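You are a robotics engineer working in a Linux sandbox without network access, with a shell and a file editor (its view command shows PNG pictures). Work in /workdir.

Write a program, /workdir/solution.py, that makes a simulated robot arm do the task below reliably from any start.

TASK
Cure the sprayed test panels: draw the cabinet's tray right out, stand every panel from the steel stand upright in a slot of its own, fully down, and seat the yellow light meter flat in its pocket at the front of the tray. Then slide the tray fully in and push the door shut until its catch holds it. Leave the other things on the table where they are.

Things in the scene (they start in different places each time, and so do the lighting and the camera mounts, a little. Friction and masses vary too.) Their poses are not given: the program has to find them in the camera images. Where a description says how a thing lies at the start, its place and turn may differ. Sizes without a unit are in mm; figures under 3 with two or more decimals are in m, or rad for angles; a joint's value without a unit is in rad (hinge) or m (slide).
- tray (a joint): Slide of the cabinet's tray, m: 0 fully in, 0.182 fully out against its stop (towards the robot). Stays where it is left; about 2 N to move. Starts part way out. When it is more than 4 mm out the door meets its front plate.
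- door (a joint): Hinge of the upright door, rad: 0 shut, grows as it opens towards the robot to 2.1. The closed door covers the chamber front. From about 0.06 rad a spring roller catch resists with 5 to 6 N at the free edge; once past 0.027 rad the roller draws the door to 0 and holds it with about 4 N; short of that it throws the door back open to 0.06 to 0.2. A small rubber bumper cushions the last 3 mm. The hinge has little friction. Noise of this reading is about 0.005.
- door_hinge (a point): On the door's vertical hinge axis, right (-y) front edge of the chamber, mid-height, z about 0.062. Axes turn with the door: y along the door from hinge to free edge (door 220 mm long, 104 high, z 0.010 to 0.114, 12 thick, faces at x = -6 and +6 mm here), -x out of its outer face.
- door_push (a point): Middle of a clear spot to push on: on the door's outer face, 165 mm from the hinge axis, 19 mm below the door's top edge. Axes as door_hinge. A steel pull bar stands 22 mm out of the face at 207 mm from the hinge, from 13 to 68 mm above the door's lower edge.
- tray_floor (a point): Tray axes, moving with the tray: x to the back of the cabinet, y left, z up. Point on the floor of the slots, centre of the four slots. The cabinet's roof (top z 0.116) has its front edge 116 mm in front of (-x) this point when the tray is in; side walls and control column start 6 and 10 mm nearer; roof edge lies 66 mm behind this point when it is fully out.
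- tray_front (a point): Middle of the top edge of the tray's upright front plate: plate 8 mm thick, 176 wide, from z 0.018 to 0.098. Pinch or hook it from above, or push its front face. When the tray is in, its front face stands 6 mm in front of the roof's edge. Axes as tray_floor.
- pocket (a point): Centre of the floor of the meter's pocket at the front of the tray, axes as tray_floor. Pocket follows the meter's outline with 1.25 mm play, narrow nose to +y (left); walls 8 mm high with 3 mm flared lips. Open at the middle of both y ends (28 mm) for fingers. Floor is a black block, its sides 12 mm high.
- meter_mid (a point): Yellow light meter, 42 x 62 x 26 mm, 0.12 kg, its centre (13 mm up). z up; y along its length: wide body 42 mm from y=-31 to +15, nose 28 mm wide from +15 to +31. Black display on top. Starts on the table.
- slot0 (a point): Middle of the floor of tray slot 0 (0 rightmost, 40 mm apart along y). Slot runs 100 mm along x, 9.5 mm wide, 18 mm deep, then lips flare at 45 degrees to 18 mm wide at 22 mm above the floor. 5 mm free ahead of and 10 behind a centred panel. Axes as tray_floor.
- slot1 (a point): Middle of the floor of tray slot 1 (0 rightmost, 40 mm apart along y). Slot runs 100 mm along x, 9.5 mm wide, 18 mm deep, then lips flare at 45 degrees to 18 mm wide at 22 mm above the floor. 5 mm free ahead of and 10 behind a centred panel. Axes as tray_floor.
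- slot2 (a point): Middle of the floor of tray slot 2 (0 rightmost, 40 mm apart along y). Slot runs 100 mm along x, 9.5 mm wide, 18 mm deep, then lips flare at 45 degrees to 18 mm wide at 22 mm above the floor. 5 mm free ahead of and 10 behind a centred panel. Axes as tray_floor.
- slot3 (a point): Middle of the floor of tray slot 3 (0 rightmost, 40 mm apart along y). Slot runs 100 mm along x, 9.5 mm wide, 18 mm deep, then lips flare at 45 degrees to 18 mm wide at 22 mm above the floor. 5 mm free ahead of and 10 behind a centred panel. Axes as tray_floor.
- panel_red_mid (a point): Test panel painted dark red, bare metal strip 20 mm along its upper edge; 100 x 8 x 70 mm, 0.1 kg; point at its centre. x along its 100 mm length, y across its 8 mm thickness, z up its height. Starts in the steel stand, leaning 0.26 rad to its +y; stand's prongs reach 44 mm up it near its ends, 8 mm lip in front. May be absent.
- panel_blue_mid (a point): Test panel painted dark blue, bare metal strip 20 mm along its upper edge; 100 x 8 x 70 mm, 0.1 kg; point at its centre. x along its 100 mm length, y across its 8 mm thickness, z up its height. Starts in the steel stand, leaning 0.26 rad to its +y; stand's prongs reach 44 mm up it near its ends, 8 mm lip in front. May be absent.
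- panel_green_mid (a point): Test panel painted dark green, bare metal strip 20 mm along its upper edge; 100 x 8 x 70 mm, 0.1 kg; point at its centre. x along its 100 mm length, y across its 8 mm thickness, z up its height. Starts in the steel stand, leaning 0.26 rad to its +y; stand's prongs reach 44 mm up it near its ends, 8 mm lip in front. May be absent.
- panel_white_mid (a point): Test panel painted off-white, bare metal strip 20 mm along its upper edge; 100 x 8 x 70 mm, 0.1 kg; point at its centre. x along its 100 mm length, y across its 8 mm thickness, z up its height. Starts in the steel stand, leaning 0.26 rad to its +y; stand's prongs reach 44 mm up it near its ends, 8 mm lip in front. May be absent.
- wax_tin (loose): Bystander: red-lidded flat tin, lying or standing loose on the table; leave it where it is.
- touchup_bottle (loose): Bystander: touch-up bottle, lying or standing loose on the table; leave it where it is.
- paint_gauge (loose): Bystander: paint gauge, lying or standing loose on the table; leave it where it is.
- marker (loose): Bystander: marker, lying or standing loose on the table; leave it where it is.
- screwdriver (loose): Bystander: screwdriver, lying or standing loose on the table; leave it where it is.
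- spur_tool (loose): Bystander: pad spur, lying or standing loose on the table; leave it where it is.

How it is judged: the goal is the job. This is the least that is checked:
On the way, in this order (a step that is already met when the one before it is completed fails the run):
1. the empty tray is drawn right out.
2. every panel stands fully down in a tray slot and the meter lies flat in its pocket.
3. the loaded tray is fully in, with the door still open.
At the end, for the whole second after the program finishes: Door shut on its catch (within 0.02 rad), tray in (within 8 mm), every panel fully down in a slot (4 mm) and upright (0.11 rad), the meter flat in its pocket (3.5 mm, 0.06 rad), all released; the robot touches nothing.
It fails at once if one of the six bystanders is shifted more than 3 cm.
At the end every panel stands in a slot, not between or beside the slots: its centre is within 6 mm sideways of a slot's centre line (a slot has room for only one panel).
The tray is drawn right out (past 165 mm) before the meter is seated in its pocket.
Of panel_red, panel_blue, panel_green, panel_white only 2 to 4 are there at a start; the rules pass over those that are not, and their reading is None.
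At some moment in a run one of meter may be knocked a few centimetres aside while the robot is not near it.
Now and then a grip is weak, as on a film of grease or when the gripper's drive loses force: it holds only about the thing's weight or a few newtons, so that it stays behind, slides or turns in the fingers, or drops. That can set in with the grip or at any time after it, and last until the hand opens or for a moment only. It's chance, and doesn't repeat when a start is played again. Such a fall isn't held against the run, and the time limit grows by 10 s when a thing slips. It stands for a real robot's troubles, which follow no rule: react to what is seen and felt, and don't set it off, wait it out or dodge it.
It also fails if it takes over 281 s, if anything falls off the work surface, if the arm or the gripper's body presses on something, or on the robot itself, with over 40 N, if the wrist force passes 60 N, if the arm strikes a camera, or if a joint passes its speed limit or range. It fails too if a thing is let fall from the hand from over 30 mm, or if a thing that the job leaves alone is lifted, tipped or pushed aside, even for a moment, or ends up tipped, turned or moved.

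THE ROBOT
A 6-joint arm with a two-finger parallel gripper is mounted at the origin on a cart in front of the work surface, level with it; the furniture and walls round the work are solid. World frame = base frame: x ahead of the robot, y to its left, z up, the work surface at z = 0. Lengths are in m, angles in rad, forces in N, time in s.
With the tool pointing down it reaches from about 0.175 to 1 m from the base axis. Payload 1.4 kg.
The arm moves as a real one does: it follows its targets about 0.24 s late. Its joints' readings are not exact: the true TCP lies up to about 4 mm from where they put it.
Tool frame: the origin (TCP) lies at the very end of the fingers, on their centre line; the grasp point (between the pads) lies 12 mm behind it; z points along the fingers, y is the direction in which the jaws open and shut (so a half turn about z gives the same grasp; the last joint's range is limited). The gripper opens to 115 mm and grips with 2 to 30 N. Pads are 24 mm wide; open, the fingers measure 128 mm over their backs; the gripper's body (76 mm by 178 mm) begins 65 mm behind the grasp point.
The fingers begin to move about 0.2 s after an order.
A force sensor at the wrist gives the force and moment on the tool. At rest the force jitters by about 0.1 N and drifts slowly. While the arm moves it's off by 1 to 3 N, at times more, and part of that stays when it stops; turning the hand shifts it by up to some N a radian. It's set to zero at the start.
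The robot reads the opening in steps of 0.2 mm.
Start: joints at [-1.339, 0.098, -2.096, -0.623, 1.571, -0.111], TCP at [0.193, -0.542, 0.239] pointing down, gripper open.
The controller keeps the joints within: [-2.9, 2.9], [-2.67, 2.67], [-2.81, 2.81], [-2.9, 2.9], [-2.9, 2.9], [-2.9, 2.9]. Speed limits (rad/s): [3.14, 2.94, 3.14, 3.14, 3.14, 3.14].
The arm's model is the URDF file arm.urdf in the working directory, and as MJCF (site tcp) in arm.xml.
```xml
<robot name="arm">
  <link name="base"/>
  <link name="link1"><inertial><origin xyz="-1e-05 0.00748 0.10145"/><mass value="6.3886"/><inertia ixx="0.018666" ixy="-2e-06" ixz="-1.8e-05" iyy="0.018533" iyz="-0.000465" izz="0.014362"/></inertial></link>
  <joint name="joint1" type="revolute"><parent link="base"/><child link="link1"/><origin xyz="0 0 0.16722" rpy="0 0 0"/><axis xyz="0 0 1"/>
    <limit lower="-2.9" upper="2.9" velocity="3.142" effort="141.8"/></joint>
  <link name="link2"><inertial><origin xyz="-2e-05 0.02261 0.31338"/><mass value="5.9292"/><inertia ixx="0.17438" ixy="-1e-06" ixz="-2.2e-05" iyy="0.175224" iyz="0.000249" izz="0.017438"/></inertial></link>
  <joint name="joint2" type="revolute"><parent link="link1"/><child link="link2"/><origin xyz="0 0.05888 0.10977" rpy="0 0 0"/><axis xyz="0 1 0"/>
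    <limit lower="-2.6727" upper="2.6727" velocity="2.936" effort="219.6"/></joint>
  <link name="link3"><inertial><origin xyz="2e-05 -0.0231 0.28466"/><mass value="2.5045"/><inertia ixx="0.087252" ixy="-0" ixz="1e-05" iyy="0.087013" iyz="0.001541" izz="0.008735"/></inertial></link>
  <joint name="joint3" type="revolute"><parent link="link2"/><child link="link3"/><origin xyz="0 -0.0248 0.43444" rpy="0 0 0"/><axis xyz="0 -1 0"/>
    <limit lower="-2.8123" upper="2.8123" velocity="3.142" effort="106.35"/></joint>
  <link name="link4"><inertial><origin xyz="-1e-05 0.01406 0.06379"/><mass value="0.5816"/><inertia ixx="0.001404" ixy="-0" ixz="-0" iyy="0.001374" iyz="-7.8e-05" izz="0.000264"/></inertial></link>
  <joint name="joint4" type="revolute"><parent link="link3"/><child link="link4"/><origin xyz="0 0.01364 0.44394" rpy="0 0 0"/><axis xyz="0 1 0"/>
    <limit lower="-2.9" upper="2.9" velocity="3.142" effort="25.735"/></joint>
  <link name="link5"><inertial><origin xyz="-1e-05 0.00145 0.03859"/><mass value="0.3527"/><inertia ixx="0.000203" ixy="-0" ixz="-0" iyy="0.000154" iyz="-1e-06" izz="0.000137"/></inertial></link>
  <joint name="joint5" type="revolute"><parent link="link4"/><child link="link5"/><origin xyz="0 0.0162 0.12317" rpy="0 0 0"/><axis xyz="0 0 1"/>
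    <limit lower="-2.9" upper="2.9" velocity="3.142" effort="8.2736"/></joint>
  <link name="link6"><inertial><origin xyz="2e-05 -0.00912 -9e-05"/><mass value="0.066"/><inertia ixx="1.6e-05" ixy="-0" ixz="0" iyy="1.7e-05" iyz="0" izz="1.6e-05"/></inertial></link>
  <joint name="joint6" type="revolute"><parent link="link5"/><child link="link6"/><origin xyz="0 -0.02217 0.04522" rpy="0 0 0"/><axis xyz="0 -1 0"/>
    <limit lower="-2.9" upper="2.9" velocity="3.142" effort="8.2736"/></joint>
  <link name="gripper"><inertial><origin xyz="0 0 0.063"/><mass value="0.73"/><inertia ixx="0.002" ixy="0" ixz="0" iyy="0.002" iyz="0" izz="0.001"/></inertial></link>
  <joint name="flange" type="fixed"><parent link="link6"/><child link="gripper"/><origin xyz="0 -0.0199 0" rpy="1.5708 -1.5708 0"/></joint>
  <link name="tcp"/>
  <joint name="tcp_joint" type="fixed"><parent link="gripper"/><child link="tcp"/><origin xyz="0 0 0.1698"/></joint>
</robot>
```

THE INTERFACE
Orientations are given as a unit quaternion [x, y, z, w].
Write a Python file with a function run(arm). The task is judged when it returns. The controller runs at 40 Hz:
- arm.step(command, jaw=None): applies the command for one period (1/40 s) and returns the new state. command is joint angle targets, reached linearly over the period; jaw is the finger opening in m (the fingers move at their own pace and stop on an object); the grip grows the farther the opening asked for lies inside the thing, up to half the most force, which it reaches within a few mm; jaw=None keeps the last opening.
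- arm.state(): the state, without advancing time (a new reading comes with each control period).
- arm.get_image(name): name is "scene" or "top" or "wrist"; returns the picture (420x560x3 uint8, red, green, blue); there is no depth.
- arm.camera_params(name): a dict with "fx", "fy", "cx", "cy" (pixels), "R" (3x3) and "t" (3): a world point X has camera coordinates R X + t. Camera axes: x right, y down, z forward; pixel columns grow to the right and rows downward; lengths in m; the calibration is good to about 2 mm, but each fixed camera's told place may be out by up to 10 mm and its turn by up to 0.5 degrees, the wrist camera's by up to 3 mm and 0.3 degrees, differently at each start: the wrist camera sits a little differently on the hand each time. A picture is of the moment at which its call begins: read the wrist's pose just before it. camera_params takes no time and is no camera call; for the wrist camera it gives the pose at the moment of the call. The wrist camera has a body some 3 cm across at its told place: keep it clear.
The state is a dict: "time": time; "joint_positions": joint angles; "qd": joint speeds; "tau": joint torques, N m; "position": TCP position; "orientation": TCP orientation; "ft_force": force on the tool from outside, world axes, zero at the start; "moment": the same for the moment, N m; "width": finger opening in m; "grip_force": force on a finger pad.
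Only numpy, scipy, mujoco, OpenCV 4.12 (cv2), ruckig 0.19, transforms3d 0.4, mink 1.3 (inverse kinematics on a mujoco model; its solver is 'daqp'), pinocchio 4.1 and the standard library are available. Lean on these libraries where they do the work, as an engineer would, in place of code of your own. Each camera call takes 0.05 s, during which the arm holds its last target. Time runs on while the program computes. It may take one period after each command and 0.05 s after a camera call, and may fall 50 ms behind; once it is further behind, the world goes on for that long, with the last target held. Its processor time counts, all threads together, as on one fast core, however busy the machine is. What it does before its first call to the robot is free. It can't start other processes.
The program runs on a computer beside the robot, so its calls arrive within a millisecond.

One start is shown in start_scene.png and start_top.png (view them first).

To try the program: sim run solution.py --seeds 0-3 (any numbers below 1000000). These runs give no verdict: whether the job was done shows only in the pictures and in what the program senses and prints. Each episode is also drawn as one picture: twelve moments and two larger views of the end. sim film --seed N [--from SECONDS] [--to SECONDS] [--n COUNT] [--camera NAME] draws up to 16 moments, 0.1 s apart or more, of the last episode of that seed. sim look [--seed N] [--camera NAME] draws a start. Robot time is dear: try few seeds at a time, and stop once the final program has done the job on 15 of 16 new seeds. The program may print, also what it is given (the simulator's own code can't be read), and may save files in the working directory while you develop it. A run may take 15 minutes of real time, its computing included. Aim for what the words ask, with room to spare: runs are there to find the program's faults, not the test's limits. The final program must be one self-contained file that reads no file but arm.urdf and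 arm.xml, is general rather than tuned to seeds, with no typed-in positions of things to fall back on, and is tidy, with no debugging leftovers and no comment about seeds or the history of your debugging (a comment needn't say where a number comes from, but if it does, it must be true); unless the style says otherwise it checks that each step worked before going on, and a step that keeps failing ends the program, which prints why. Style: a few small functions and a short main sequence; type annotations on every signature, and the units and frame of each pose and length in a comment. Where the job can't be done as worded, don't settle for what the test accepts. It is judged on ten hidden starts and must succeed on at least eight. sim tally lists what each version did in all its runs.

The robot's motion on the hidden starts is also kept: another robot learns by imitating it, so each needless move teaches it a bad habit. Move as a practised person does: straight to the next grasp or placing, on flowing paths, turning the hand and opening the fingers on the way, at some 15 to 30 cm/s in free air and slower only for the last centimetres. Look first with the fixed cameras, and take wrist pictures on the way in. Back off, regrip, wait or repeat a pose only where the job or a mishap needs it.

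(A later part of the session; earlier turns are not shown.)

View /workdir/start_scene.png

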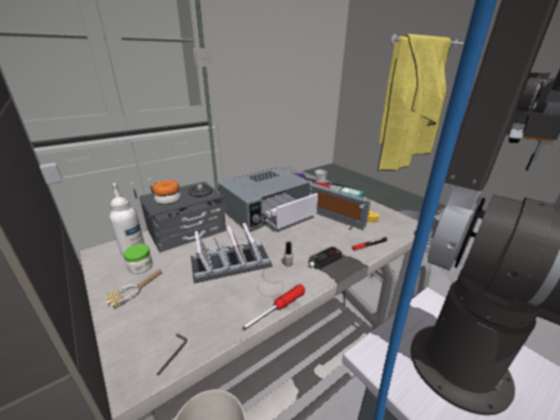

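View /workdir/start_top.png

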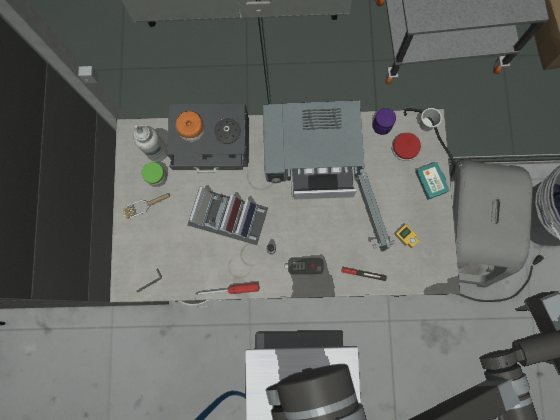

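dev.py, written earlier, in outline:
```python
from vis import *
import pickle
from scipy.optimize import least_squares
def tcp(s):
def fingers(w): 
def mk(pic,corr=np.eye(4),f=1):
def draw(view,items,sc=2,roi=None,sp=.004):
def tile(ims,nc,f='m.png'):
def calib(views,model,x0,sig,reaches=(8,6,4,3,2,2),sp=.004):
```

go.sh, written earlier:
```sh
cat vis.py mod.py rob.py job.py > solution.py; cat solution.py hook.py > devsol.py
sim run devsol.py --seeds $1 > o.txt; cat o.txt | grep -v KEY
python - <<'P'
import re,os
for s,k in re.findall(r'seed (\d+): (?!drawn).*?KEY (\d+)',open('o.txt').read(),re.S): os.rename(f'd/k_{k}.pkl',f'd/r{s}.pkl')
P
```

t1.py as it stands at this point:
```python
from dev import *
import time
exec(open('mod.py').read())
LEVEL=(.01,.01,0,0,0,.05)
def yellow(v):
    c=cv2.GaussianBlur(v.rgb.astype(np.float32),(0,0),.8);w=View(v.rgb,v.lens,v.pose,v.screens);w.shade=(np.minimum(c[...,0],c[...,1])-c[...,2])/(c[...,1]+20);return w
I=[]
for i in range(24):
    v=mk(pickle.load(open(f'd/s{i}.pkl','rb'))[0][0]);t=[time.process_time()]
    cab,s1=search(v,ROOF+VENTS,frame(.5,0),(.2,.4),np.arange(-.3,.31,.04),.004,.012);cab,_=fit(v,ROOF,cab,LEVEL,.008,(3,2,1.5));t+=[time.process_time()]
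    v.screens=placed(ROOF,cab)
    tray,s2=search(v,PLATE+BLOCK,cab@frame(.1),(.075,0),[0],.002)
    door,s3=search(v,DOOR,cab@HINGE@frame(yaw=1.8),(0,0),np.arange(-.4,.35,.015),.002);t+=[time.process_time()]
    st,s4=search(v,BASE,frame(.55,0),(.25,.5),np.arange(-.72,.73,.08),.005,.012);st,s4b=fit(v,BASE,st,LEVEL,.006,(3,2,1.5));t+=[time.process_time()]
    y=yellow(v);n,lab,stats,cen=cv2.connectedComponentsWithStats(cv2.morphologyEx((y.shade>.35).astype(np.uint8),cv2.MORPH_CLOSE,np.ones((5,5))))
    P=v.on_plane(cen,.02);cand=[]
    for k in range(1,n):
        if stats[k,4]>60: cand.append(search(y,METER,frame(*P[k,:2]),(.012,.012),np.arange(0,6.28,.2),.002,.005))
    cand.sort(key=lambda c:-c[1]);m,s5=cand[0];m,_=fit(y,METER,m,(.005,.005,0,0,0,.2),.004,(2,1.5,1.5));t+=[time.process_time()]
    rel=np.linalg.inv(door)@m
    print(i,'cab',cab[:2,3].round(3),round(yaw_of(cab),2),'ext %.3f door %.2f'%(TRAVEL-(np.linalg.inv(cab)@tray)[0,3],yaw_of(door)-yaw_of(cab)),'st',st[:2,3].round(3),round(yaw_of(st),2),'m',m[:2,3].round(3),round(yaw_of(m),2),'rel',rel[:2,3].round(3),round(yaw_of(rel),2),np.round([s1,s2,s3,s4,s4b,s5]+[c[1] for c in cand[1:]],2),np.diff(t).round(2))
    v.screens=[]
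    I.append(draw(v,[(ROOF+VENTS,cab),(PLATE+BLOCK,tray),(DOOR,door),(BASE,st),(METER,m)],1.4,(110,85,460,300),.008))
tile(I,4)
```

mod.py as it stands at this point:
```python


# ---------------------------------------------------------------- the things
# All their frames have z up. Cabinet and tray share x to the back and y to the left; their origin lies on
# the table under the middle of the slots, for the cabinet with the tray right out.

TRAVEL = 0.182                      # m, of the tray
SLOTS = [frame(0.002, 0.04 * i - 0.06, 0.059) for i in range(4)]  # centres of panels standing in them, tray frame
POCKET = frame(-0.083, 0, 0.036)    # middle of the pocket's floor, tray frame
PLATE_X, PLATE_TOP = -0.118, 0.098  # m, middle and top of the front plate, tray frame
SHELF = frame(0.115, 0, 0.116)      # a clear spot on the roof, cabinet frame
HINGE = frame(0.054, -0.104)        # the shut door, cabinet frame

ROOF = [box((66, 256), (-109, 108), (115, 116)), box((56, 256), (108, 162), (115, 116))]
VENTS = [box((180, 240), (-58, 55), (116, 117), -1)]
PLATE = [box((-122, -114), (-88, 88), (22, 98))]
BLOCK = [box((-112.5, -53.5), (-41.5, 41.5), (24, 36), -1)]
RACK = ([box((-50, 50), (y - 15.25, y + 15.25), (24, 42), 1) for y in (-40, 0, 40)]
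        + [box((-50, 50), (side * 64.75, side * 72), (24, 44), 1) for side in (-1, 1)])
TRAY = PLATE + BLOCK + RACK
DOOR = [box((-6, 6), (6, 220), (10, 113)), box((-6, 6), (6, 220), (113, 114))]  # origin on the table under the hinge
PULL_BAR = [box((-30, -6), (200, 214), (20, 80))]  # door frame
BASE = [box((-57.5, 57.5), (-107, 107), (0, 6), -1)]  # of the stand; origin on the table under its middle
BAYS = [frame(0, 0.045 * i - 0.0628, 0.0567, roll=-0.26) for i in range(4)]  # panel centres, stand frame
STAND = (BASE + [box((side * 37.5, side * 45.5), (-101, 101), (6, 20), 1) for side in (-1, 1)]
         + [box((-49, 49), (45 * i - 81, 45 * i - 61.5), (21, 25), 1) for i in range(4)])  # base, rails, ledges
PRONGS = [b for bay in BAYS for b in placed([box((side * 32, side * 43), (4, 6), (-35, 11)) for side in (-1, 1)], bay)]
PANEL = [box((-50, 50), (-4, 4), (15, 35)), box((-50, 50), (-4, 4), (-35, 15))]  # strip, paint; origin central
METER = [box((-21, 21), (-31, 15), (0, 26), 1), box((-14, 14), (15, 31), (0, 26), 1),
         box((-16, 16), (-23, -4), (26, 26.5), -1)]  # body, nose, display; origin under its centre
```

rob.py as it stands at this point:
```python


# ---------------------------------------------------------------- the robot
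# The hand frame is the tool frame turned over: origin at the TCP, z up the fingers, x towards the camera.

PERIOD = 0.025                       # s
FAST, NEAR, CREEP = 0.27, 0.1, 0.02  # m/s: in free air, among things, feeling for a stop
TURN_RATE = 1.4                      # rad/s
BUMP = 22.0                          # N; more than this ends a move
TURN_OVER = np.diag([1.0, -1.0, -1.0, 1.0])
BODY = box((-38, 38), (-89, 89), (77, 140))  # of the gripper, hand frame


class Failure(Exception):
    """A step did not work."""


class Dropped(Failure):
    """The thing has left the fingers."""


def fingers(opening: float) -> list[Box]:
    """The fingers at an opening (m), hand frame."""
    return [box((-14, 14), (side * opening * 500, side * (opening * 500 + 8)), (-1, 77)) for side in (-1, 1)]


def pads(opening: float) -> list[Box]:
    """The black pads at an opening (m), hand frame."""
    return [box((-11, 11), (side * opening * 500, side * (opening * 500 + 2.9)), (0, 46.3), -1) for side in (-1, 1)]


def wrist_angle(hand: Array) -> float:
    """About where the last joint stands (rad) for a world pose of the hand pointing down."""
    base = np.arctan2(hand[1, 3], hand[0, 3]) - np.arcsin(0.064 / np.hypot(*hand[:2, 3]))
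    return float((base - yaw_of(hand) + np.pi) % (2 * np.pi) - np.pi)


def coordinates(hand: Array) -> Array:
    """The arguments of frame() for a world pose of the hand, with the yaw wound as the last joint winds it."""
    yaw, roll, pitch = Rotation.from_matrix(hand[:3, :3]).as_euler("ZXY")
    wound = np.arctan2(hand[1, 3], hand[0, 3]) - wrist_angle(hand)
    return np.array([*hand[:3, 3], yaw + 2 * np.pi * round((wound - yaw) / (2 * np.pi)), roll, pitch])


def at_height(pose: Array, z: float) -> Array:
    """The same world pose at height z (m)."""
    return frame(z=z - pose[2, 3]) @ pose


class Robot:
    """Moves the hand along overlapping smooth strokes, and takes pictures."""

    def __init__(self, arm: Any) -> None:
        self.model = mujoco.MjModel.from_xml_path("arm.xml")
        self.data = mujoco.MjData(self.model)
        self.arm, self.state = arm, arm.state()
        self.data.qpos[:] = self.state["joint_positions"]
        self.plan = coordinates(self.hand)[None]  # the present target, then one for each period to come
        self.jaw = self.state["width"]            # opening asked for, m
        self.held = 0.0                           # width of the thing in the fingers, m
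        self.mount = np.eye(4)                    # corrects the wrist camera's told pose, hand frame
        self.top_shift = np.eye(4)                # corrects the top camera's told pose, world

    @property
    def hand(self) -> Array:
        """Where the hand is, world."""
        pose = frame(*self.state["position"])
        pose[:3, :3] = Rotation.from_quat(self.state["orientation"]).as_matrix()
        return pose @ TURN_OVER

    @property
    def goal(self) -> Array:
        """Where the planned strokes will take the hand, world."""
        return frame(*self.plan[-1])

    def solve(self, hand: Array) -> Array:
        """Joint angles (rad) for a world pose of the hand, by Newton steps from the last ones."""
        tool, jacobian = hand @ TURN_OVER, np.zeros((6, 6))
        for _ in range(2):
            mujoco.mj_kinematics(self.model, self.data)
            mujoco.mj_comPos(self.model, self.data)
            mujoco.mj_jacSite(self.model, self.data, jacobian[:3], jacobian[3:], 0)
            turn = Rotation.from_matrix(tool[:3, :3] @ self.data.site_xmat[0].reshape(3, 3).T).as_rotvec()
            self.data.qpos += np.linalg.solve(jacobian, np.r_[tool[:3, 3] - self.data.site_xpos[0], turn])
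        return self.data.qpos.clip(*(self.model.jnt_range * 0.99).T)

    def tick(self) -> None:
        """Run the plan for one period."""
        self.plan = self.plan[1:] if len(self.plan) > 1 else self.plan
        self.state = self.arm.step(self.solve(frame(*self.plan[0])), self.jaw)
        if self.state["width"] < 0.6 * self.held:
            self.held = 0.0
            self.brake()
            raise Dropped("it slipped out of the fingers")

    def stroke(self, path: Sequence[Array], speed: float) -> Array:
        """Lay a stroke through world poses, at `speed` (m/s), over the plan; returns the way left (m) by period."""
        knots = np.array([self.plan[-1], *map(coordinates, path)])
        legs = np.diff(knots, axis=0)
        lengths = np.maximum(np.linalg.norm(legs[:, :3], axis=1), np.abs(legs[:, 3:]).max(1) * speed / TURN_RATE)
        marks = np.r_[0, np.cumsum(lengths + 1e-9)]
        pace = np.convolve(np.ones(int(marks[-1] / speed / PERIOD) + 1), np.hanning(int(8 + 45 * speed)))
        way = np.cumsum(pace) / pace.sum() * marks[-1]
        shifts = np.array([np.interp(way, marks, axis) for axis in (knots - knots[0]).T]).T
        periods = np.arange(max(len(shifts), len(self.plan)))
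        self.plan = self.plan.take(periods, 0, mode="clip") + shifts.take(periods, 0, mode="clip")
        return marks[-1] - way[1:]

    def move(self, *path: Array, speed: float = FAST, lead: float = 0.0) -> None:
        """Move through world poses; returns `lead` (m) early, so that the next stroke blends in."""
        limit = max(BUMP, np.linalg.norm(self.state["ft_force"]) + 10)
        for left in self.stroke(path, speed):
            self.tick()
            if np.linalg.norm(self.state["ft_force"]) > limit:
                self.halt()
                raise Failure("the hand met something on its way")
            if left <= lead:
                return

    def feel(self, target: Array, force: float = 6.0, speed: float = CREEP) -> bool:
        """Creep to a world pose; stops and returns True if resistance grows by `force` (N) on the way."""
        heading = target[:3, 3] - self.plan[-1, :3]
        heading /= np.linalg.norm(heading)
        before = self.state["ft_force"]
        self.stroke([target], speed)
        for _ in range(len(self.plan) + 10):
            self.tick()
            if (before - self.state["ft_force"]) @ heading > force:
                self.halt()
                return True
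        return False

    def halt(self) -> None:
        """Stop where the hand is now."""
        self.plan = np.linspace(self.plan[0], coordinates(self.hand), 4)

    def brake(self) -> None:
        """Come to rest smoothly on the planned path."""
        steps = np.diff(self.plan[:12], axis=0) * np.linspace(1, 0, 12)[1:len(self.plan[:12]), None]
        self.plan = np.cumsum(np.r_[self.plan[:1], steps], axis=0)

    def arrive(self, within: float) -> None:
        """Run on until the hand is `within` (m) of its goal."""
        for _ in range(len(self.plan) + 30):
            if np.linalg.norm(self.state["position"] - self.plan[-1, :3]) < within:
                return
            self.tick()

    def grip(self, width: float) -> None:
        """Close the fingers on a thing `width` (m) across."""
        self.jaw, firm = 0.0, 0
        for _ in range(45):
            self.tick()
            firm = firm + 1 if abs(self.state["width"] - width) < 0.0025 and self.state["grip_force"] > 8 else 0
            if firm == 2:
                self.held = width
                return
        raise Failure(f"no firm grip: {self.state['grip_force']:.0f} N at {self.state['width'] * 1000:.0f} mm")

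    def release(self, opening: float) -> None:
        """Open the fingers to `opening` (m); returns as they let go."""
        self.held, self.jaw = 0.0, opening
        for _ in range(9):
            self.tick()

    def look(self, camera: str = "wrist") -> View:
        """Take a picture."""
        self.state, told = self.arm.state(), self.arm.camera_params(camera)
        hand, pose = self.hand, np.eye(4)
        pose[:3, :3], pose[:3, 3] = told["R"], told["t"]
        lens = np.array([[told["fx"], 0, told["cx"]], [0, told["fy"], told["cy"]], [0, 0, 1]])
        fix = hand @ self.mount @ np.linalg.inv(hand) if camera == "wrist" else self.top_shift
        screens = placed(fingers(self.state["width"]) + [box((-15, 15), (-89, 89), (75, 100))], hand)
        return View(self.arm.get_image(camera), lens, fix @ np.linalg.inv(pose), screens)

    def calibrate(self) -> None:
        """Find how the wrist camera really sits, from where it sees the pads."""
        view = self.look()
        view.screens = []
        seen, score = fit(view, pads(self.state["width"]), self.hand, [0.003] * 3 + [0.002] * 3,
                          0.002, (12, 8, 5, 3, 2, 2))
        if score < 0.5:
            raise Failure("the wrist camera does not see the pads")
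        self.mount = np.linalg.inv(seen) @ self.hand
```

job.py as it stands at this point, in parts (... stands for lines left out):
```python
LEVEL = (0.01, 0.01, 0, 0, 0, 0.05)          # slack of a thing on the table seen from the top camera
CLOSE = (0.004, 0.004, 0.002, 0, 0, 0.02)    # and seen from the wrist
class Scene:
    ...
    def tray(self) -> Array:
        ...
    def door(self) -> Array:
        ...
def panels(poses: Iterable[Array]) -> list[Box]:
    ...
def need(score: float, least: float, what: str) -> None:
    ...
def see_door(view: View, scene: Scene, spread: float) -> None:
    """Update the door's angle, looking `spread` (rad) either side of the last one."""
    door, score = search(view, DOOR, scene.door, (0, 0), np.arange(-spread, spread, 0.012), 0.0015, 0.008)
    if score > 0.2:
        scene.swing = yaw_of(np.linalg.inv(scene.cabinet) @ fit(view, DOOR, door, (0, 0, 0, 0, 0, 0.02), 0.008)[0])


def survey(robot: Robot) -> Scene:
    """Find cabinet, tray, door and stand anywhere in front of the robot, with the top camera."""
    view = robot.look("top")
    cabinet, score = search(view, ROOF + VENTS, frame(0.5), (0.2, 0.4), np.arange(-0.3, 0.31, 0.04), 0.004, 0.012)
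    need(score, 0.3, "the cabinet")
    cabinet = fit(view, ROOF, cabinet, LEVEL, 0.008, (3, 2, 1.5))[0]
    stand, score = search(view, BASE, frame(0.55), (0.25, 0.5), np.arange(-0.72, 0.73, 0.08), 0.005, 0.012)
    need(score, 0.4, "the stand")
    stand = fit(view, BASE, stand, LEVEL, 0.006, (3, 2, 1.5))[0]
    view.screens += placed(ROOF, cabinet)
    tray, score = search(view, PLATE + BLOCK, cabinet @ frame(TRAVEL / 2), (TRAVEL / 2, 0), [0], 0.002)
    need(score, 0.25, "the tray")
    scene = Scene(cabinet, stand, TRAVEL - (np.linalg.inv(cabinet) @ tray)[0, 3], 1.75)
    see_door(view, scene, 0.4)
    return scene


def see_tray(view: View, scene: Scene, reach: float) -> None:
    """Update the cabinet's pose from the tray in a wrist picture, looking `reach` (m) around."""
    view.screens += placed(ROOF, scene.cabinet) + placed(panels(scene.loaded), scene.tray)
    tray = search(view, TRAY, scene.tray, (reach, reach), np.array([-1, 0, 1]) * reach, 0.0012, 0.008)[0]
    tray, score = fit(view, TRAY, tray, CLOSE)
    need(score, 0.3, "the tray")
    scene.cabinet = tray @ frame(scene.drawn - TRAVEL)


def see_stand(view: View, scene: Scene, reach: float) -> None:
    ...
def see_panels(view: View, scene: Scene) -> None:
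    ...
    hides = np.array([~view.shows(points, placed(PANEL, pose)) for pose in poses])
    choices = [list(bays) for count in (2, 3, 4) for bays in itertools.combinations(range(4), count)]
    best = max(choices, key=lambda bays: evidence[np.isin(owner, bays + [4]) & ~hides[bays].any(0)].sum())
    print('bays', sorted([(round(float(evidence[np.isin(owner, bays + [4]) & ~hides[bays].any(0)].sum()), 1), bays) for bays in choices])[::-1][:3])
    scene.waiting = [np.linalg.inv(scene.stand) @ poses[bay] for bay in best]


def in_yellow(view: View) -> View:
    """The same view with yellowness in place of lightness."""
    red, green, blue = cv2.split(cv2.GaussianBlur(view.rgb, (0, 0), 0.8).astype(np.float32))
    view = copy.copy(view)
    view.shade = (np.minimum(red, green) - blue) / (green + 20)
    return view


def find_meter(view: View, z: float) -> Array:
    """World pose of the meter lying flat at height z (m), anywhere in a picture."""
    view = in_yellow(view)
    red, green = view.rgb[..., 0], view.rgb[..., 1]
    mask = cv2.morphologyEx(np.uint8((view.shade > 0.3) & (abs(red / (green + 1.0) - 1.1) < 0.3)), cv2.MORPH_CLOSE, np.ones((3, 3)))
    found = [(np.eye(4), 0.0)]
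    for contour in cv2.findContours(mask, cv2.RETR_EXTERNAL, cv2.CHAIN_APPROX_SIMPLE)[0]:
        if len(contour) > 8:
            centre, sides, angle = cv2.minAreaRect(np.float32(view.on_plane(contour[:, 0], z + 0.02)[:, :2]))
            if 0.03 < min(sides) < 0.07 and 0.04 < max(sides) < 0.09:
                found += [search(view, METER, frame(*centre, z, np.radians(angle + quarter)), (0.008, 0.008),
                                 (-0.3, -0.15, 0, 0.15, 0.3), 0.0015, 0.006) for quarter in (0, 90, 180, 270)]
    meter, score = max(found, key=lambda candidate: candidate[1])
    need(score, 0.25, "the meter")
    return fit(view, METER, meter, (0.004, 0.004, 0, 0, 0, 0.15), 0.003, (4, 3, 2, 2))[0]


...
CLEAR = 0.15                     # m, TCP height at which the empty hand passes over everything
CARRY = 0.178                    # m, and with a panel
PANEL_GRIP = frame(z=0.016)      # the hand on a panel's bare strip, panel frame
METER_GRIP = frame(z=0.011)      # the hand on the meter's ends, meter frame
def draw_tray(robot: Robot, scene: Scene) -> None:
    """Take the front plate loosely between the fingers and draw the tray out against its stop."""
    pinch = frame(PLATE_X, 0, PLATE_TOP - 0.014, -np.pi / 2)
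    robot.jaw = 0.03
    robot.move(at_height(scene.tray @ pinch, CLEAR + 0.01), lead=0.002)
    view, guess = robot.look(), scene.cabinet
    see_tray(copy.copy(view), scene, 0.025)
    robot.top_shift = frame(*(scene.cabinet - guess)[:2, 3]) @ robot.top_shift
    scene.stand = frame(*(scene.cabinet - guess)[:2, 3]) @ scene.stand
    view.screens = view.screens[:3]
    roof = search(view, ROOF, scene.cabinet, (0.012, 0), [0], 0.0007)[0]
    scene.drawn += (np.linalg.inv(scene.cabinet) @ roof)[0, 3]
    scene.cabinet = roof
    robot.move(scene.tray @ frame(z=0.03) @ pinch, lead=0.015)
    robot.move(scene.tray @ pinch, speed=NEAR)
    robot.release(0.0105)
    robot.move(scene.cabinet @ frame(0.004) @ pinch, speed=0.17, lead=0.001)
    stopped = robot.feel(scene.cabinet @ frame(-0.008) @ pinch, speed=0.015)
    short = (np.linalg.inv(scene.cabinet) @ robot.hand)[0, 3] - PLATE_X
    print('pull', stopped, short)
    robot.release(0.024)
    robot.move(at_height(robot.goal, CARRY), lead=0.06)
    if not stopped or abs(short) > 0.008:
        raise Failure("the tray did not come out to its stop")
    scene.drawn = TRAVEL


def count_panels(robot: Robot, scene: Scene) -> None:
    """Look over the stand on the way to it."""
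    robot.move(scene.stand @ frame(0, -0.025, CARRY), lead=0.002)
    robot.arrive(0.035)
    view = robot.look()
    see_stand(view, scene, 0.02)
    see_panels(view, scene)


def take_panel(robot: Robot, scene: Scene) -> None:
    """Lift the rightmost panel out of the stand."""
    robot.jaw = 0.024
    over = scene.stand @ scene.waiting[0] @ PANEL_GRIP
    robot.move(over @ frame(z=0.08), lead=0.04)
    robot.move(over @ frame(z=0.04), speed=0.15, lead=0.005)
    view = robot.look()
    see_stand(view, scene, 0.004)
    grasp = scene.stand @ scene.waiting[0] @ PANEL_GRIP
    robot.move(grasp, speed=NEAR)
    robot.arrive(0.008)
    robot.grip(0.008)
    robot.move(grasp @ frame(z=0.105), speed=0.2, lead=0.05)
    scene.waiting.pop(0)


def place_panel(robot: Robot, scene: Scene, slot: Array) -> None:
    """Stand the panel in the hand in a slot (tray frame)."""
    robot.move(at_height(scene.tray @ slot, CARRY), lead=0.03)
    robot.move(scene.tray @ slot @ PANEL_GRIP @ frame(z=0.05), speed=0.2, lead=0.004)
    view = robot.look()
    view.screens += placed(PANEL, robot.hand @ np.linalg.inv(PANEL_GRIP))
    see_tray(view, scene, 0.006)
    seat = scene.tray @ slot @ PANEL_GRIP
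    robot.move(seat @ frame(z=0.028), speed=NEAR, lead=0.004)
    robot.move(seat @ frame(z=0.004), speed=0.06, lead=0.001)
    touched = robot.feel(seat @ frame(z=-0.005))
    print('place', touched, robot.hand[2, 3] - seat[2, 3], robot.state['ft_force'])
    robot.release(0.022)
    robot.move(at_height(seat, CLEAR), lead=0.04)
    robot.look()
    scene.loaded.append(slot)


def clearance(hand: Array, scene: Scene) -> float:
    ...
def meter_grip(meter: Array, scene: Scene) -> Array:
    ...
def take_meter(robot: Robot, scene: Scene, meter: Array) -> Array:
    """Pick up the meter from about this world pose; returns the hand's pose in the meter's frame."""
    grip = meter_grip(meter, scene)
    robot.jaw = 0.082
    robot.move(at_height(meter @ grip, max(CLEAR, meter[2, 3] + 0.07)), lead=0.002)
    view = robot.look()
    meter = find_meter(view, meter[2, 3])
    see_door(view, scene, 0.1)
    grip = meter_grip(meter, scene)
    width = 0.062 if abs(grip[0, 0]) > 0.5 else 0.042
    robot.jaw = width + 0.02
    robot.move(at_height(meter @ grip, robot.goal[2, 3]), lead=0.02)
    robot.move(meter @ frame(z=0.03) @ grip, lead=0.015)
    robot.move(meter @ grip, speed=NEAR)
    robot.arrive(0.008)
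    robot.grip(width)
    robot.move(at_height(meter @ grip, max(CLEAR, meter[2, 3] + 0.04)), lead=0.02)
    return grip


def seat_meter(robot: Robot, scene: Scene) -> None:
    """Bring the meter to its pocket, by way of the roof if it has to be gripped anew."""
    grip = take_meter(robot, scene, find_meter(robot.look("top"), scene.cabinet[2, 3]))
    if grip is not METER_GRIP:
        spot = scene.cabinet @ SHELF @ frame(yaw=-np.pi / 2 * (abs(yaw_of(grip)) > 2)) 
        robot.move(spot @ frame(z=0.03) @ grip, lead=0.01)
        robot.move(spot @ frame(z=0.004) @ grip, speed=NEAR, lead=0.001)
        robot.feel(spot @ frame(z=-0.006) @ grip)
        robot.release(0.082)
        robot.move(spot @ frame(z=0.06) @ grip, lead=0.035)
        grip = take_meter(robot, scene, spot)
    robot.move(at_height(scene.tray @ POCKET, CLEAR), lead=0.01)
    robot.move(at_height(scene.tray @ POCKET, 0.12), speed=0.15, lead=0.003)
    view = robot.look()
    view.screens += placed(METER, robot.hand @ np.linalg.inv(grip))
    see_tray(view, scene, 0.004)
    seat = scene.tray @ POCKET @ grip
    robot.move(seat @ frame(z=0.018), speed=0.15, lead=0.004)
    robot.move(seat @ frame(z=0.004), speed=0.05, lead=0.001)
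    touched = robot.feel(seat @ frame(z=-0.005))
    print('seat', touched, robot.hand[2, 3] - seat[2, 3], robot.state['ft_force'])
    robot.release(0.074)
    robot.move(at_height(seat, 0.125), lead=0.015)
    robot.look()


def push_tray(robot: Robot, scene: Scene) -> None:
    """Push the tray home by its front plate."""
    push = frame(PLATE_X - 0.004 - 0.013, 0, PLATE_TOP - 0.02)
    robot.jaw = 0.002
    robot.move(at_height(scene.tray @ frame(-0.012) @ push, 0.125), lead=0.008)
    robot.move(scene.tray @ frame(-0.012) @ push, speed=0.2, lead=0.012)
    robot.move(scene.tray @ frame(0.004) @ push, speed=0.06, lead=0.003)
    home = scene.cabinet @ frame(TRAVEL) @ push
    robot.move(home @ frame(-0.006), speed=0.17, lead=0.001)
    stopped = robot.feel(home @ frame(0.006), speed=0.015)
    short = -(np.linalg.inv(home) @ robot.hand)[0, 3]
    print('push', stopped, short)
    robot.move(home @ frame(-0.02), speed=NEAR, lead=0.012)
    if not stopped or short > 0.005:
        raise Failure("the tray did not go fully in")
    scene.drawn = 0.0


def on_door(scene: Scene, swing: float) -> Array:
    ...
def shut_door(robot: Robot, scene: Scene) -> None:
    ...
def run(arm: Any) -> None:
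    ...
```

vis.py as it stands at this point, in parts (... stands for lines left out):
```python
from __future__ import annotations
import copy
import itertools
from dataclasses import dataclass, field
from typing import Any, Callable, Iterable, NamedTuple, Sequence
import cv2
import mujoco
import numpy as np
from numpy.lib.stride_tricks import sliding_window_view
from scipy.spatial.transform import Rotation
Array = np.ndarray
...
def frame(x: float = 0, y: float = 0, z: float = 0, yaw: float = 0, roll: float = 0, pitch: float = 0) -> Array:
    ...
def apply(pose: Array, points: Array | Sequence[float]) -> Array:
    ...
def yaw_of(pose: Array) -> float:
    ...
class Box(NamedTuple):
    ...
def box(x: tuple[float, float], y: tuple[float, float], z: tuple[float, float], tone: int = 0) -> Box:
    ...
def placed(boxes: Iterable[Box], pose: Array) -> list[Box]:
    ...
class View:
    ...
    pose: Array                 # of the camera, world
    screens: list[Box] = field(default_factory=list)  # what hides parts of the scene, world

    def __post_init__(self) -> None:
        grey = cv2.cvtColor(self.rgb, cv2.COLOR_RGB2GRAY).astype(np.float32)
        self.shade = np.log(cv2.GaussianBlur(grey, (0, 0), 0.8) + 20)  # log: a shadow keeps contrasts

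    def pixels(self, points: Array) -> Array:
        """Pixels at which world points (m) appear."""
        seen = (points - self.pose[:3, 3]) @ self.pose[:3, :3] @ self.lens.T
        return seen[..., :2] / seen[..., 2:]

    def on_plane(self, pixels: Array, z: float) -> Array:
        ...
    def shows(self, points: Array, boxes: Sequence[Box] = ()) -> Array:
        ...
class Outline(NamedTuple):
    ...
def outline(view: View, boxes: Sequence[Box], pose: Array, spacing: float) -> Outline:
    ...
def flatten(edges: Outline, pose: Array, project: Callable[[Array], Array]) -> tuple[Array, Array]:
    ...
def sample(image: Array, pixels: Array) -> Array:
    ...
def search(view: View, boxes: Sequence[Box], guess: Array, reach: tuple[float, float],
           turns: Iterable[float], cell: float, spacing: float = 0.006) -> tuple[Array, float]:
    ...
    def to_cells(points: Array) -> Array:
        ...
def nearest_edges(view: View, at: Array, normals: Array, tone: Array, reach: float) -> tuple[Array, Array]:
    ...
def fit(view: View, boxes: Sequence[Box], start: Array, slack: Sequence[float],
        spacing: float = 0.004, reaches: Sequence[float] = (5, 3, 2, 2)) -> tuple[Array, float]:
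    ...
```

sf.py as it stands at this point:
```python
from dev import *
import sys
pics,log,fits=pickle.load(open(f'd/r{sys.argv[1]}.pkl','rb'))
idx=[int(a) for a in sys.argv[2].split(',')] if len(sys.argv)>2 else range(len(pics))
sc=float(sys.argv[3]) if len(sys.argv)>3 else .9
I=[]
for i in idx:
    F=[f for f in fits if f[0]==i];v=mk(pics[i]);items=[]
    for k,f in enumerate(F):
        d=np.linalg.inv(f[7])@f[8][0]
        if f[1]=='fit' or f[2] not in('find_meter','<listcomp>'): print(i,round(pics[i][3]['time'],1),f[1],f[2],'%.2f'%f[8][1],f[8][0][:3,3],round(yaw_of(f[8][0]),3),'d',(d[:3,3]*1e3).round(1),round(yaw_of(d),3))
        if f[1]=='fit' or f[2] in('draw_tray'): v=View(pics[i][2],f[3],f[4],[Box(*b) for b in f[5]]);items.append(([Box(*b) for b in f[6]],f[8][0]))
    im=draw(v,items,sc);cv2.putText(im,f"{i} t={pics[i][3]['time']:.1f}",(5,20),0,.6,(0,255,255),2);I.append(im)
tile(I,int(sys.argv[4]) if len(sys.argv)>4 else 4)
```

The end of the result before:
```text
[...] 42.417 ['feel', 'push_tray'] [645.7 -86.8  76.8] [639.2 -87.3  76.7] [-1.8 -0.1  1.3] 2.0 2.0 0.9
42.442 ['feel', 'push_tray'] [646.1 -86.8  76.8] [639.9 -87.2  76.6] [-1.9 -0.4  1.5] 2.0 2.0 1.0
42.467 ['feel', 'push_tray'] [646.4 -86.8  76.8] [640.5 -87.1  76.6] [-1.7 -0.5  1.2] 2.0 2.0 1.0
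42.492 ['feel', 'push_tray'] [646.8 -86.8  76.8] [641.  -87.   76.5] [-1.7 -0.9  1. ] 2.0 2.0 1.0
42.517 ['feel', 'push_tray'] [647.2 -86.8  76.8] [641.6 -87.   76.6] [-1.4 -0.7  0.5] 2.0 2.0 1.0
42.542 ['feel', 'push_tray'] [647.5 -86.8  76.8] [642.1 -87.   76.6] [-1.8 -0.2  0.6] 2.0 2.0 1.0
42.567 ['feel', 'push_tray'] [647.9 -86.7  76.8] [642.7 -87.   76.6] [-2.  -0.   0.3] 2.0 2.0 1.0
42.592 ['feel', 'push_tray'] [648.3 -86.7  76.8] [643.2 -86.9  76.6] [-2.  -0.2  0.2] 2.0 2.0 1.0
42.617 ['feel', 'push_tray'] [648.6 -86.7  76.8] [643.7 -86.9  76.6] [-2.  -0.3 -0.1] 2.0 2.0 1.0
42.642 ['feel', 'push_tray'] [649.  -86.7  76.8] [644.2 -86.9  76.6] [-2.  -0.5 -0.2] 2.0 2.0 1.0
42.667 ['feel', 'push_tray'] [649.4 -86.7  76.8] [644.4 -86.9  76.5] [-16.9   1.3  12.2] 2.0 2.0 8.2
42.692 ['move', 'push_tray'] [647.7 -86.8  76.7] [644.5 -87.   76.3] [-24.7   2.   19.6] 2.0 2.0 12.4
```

```bash
cd /workdir; cat > t2.py <<'E'
from dev import *
import copy
exec(open('mod.py').read())
LEVEL=(.01,.01,0,0,0,.05)
def blue(v):
    c=np.log(cv2.GaussianBlur(v.rgb,(0,0),.8).astype(np.float32)+20);w=copy.copy(v);w.shade=3*(c[...,2]-c[...,0]);return w
D1=[box((-6,6),(6,220),(10,114))];D2=[box((-6,6),(6,220),(113,114),1)];D3=[box((-6,6),(6,220),(10,114),1)]
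I=[]
for i in range(24):
    v=mk(pickle.load(open(f'd/s{i}.pkl','rb'))[0][0])
    cab,s1=search(v,ROOF+VENTS,frame(.5,0),(.2,.4),np.arange(-.3,.31,.04),.004,.012);cab,_=fit(v,ROOF,cab,LEVEL,.008,(3,2,1.5))
    v.screens=placed(ROOF,cab);out=[]
    for vv,D in((v,D1),(v,DOOR),(blue(v),D2),(blue(v),D3)):
        A=np.arange(1.5,2.15,.02);S=np.array([search(vv,D,cab@HINGE@frame(yaw=a),(.003,.003),[0],.0015,.008)[1] for a in A]);k=S.argmax()
        out.append('%.2f %.2f/%.2f'%(A[k],S[k],S[abs(A-A[k])>.07].max()))
    print(i,'  |  '.join(out))
    if i in(0,8,13,20,23,6):I.append(cv2.resize(np.clip(128+blue(v).shade*200,0,255).astype(np.uint8)[90:300,240:460],None,fx=2.5,fy=2.5))
tile(I,3)
E
python t2.py
```

View /workdir/m.png

```text
0 1.92 0.34/0.27  |  1.78 0.28/0.27  |  1.86 0.21/0.14  |  1.92 0.25/0.15
1 1.88 0.50/0.33  |  1.88 0.42/0.32  |  1.86 0.28/0.16  |  1.88 0.42/0.17
2 1.82 0.45/0.32  |  1.84 0.37/0.25  |  1.84 0.20/0.17  |  1.84 0.32/0.16
3 1.92 0.39/0.37  |  1.86 0.38/0.35  |  1.84 0.23/0.22  |  1.90 0.30/0.12
4 1.98 0.43/0.35  |  1.92 0.42/0.35  |  1.98 0.25/0.18  |  1.98 0.34/0.17
5 1.72 0.52/0.41  |  1.72 0.43/0.33  |  1.72 0.27/0.14  |  1.72 0.36/0.22
6 1.78 0.32/0.31  |  1.66 0.32/0.27  |  1.72 0.25/0.15  |  1.80 0.24/0.13
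7 1.94 0.45/0.38  |  1.82 0.39/0.39  |  1.94 0.24/0.17  |  1.94 0.35/0.19
8 1.76 0.52/0.37  |  1.76 0.43/0.34  |  1.74 0.26/0.14  |  1.74 0.36/0.21
9 1.70 0.47/0.39  |  1.70 0.41/0.37  |  1.70 0.26/0.15  |  1.70 0.41/0.24
10 1.84 0.42/0.30  |  1.84 0.36/0.27  |  1.84 0.24/0.18  |  1.84 0.34/0.18
11 1.98 0.43/0.35  |  1.98 0.34/0.32  |  1.98 0.26/0.16  |  2.00 0.41/0.17
12 1.96 0.44/0.35  |  1.96 0.38/0.35  |  1.90 0.21/0.20  |  1.96 0.29/0.12
13 1.86 0.34/0.32  |  1.86 0.35/0.28  |  1.96 0.23/0.13  |  1.98 0.30/0.13
14 1.86 0.41/0.33  |  1.86 0.36/0.33  |  1.86 0.23/0.15  |  1.86 0.34/0.19
15 1.84 0.44/0.34  |  1.84 0.38/0.32  |  1.84 0.26/0.16  |  1.84 0.34/0.23
16 1.72 0.44/0.39  |  1.56 0.37/0.37  |  1.70 0.22/0.13  |  1.72 0.33/0.18
17 1.92 0.39/0.32  |  1.92 0.34/0.32  |  1.92 0.27/0.16  |  1.92 0.37/0.19
18 1.92 0.53/0.34  |  1.92 0.43/0.30  |  1.90 0.26/0.18  |  1.90 0.40/0.23
19 1.80 0.48/0.37  |  1.80 0.41/0.33  |  1.80 0.25/0.13  |  1.80 0.36/0.18
20 1.94 0.31/0.25  |  1.92 0.28/0.26  |  1.92 0.21/0.12  |  1.94 0.27/0.17
21 2.02 0.41/0.29  |  2.00 0.35/0.32  |  2.00 0.23/0.13  |  2.00 0.28/0.16
22 1.72 0.45/0.33  |  1.72 0.35/0.32  |  1.72 0.27/0.15  |  1.70 0.41/0.28
23 1.94 0.33/0.24  |  1.92 0.29/0.24  |  1.90 0.23/0.17  |  1.94 0.37/0.18
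```

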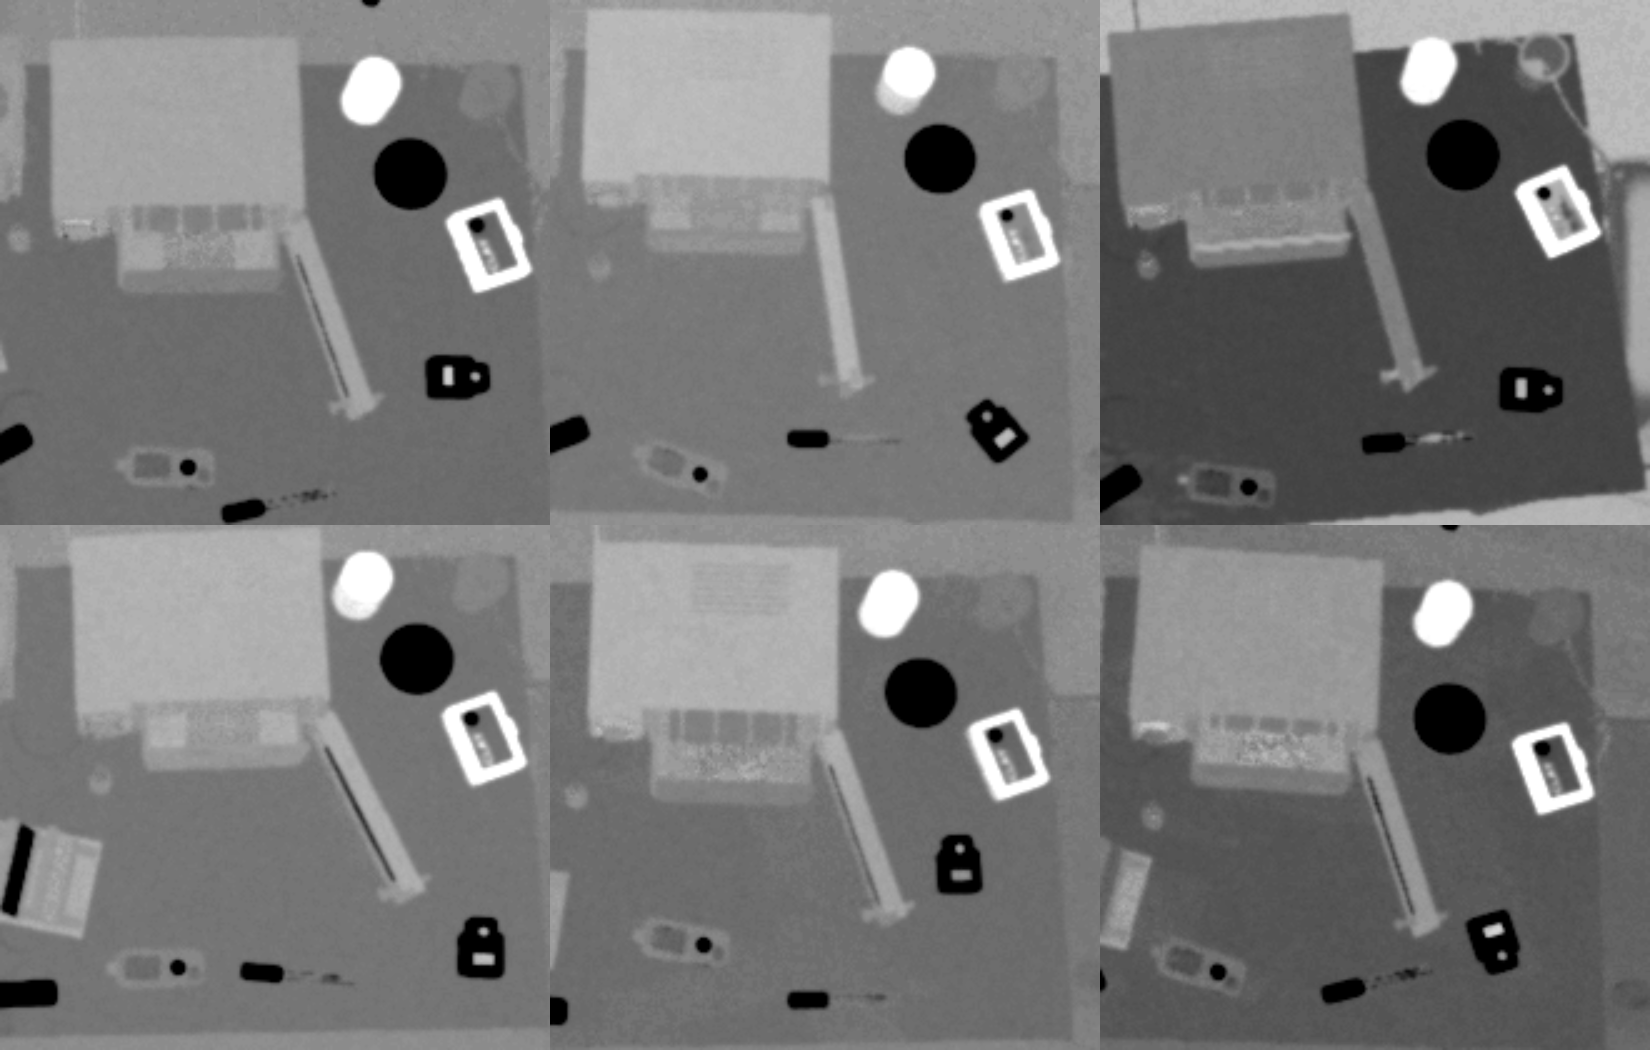

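```bash
cd /workdir; python - <<'E'
def sub(f,*pairs):
    t=open(f).read()
    for a,b in pairs:
        assert t.count(a)>=1,a
        t=t.replace(a,b)
    open(f,'w').write(t)
sub('mod.py',("DOOR = [box((-6, 6), (6, 220), (10, 113)), box((-6, 6), (6, 220), (113, 114))]","DOOR = [box((-6, 6), (6, 220), (10, 114), 1)]"))
sub('rob.py',("0.27, 0.1, 0.02 ","0.27, 0.1, 0.01 "),
('''        limit = max(BUMP, np.linalg.norm(self.state["ft_force"]) + 10)
        for left in self.stroke(path, speed):
            self.tick()
            if np.linalg.norm(self.state["ft_force"]) > limit:''','''        for left in self.stroke(path, speed):
            self.tick()
            if self.resistance() > BUMP:'''),
('''    def move(self''','''    def resistance(self) -> float:
        """Force (N) against the hand's way to its present target."""
        way = self.plan[0, :3] - self.state["position"]
        return float(-self.state["ft_force"] @ way / max(np.linalg.norm(way), 0.004))

    def move(self'''),
("force: float = 6.0","force: float = 4.0"),
("self.plan = np.linspace(self.plan[0], coordinates(self.hand), 4)","self.plan = np.linspace(self.plan[0], coordinates(self.hand), 3)"),
("for _ in range(9):","for _ in range(5):"))
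sub('job.py',
('''    door, score = search(view, DOOR, scene.door, (0, 0), np.arange(-spread, spread, 0.012), 0.0015, 0.008)
    if score > 0.2:
        scene.swing = yaw_of(np.linalg.inv(scene.cabinet) @ fit(view, DOOR, door, (0, 0, 0, 0, 0, 0.02), 0.008)[0])
''','''    door, score = search(tinted(view, blueness), DOOR, scene.door, (0.002, 0.002), np.arange(-spread, spread, 0.012),
                         0.002, 0.012)
    print('see_door', round(score, 2), round(yaw_of(np.linalg.inv(scene.cabinet) @ door), 3))
    need(score, 0.12, "the door")
    scene.swing = yaw_of(np.linalg.inv(scene.cabinet) @ door)
'''),
('''def in_yellow(view: View) -> View:
    """The same view with yellowness in place of lightness."""
    red, green, blue = cv2.split(cv2.GaussianBlur(view.rgb, (0, 0), 0.8).astype(np.float32))
    view = copy.copy(view)
    view.shade = (np.minimum(red, green) - blue) / (green + 20)
    return view
''','''def blueness(red: Array, green: Array, blue: Array) -> Array:
    return 3 * np.log((blue + 20) / (red + 20))


def yellowness(red: Array, green: Array, blue: Array) -> Array:
    return (np.minimum(red, green) - blue) / (green + 20)


def tinted(view: View, tint: Callable[[Array, Array, Array], Array]) -> View:
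    """The same view with a tint in place of lightness: shadows all but vanish."""
    view = copy.copy(view)
    view.shade = tint(*cv2.split(cv2.GaussianBlur(view.rgb.astype(np.float32), (0, 0), 0.8)))
    return view
'''),("in_yellow(view)","tinted(view, yellowness)"),
('''    view.screens += placed(ROOF, scene.cabinet) + placed(panels(scene.loaded), scene.tray)
    tray = search(view, TRAY, scene.tray, (reach, reach), np.array([-1, 0, 1]) * reach, 0.0012, 0.008)[0]
    tray, score = fit(view, TRAY, tray, CLOSE)
    need(score, 0.3, "the tray")
    scene.cabinet = tray @ frame(scene.drawn - TRAVEL)
''','''    under = view.behind(placed(ROOF, scene.cabinet) + placed(panels(scene.loaded), scene.tray))
    tray = search(under, TRAY, scene.tray, (reach, reach), np.array([-1, 0, 1]) * reach, 0.0012, 0.008)[0]
    tray, score = fit(under, TRAY, tray, CLOSE)
    need(score, 0.3, "the tray")
    expected = tray @ frame(scene.drawn - TRAVEL)
    cabinet, score = search(view, ROOF[:1], expected, (0.012, 0), [0], 0.0006)
    if score < 0.35:
        cabinet = expected @ frame((np.linalg.inv(expected) @ scene.cabinet)[0, 3])
    scene.cabinet, scene.drawn = cabinet, TRAVEL - (np.linalg.inv(cabinet) @ tray)[0, 3]
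    print('drawn', round(scene.drawn, 4), round(score, 2))
'''),
("see_tray(copy.copy(view), scene, 0.025)","see_tray(view, scene, 0.025)"),
('''    view.screens = view.screens[:3]
    roof = search(view, ROOF, scene.cabinet, (0.012, 0), [0], 0.0007)[0]
    scene.drawn += (np.linalg.inv(scene.cabinet) @ roof)[0, 3]
    scene.cabinet = roof
''',''),
("frame(0.004) @ pinch, speed=0.17","frame(0.002) @ pinch, speed=0.17"),("frame(-0.008) @ pinch, speed=0.015","frame(-0.008) @ pinch"),
('''    view = robot.look()
    view.screens += placed(PANEL, robot.hand @ np.linalg.inv(PANEL_GRIP))
''','''    view = robot.look().behind(placed(PANEL, robot.hand @ np.linalg.inv(PANEL_GRIP)))
'''),
('''    view = robot.look()
    view.screens += placed(METER, robot.hand @ np.linalg.inv(grip))
''','''    view = robot.look().behind(placed(METER, robot.hand @ np.linalg.inv(grip)))
'''),
("    view.screens += placed(ROOF, cabinet)\n","    view = view.behind(placed(ROOF, cabinet))\n"),
("seat @ frame(z=0.004), speed=0.06","seat @ frame(z=0.002), speed=0.06"),("seat @ frame(z=0.004), speed=0.05","seat @ frame(z=0.002), speed=0.05"),
("seat @ frame(z=-0.005))","seat @ frame(z=-0.0005), 3)"),
("home @ frame(-0.006), speed=0.17","home @ frame(-0.003), speed=0.17"),("home @ frame(0.006), speed=0.015","home @ frame(0.006), 6"),
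("    see_door(view, scene, 0.1)\n",""),
)
sub('vis.py',('''    def pixels(self''','''    def behind(self, boxes: Sequence[Box]) -> View:
        """The same view with more screens (world)."""
        view = copy.copy(self)
        view.screens = [*self.screens, *boxes]
        return view

    def pixels(self'''))
sub('sf.py',("in('draw_tray')","in('see_door',)"))
E
bash go.sh 1-4
```

```text
seed 1: ran (49.54 s, 0.07 s of it while the program computed)
  peaks (forces smoothed over 0.04 s; joint_speed as a share of its limit): {'wrist_N': 23.0, 'joint_speed': 0.28}
  printed:
    see_door 0.49 1.866
    drawn 0.0624 0.71
    pull True -0.0022660456547647922
    bays [(109.6, [1, 2, 3]), (92.1, [0, 1, 2, 3]), (76.1, [2, 3])]
    drawn 0.1832 0.66
    place False -7.774436878292545e-05 [ 0.24522698  0.77326595 -1.38386813]
    drawn 0.1832 0.67
    place False -7.55639977046002e-05 [ 0.35491308  0.56527506 -1.02297687]
    drawn 0.1826 0.63
    place False -7.356871771443951e-05 [ 0.55572329  0.82117887 -0.64821693]
    drawn 0.182 0.0
    seat False -0.00010804712749448026 [ 0.28865417  0.50076778 -0.60535023]
    push True -0.0008233076913578552
    door True [-17.61760319  -1.14659905  14.4406557 ]
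    see_door 0.24 0.02
    swing 0.020000000000000073
seed 2: ran (34.51 s, 0.21 s of it while the program computed)
  peaks (forces smoothed over 0.04 s; joint_speed as a share of its limit): {'wrist_N': 12.39, 'joint_speed': 0.32}
  printed:
    see_door 0.36 1.842
    drawn 0.0518 0.62
    pull True -0.0023658215077504985
    bays [(148.3, [0, 2, 3]), (132.4, [0, 1, 2, 3]), (121.5, [0, 2])]
    drawn 0.1832 0.66
    place False -7.371292608847335e-05 [-0.14362274 -0.15455161 -0.76809062]
    drawn 0.1832 0.69
    place True 0.004280764473503715 [ 0.21300476 -0.29675672  2.31254865]
    drawn 0.1826 0.66
    place False -7.241832707692575e-05 [ 0.12082961 -0.04933961 -0.9972061 ]
    Stopped: it slipped out of the fingers
seed 3: ran (47.43 s, 0.12 s of it while the program computed)
  peaks (forces smoothed over 0.04 s; joint_speed as a share of its limit): {'wrist_N': 24.89, 'joint_speed': 0.28}
  printed:
    see_door 0.34 1.902
    drawn 0.0546 0.51
    pull True -0.0018852592811297586
    bays [(147.5, [0, 1, 3]), (109.8, [0, 1, 2, 3]), (100.5, [1, 3])]
    drawn 0.1826 0.64
    place True 0.0006902385450018034 [-2.4170618   0.01200293  2.70602595]
    drawn 0.1838 0.6
    place True 0.00021364508131384297 [-2.4378278   0.10694954  2.18646504]
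    drawn 0.182 0.6
    place False -9.175072448505683e-06 [-1.50652934  0.15921897  0.64744225]
    drawn 0.1815 0.0
    seat False -0.00012746266821090507 [-0.22591766 -0.09661888 -1.2323759 ]
    push True -0.0006627793884882438
    door True [-16.18572069  -0.19351048  11.69540344]
    see_door 0.2 0.068
    swing 0.06800000000000014
    Stopped: the catch does not hold the door
seed 4: ran (60.12 s, 0.22 s of it while the program computed)
  peaks (forces smoothed over 0.04 s; joint_speed as a share of its limit): {'wrist_N': 20.95, 'joint_speed': 0.44}
  printed:
    see_door 0.4 1.986
    drawn 0.0552 0.75
    pull True -0.0021720142801333053
    bays [(134.4, [0, 1, 2, 3]), (107.0, [0, 2, 3]), (98.5, [0, 1, 2])]
    drawn 0.1832 0.65
    place False -7.557626255476346e-05 [ 0.58782699  0.18004903 -0.81028382]
    drawn 0.1826 0.69
    place False -7.339621816032649e-05 [-0.01169883  0.0521188  -0.72672762]
    drawn 0.1826 0.69
    place False -7.436470492540315e-05 [ 0.2444165  -0.47150289 -0.93692963]
    drawn 0.1826 0.66
    place False -7.482006449717471e-05 [ 0.49334375  0.07077096 -1.01447252]
    drawn 0.1836 0.0
    seat True 0.006651860801664404 [1.10331938 0.37242718 3.15290076]
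    push True -0.000835010875220088
    door True [-16.25817755  -2.01573423  13.466765  ]
    see_door 0.27 0.056
    swing 0.05600000000000014
    Stopped: the catch does not hold the door
seed 1 drawn, picture: /workdir/pics/film_33_1.png
seed 2 drawn, picture: /workdir/pics/film_33_2.png
seed 3 drawn, picture: /workdir/pics/film_33_3.png
seed 4 drawn, picture: /workdir/pics/film_33_4.png
4 run
```

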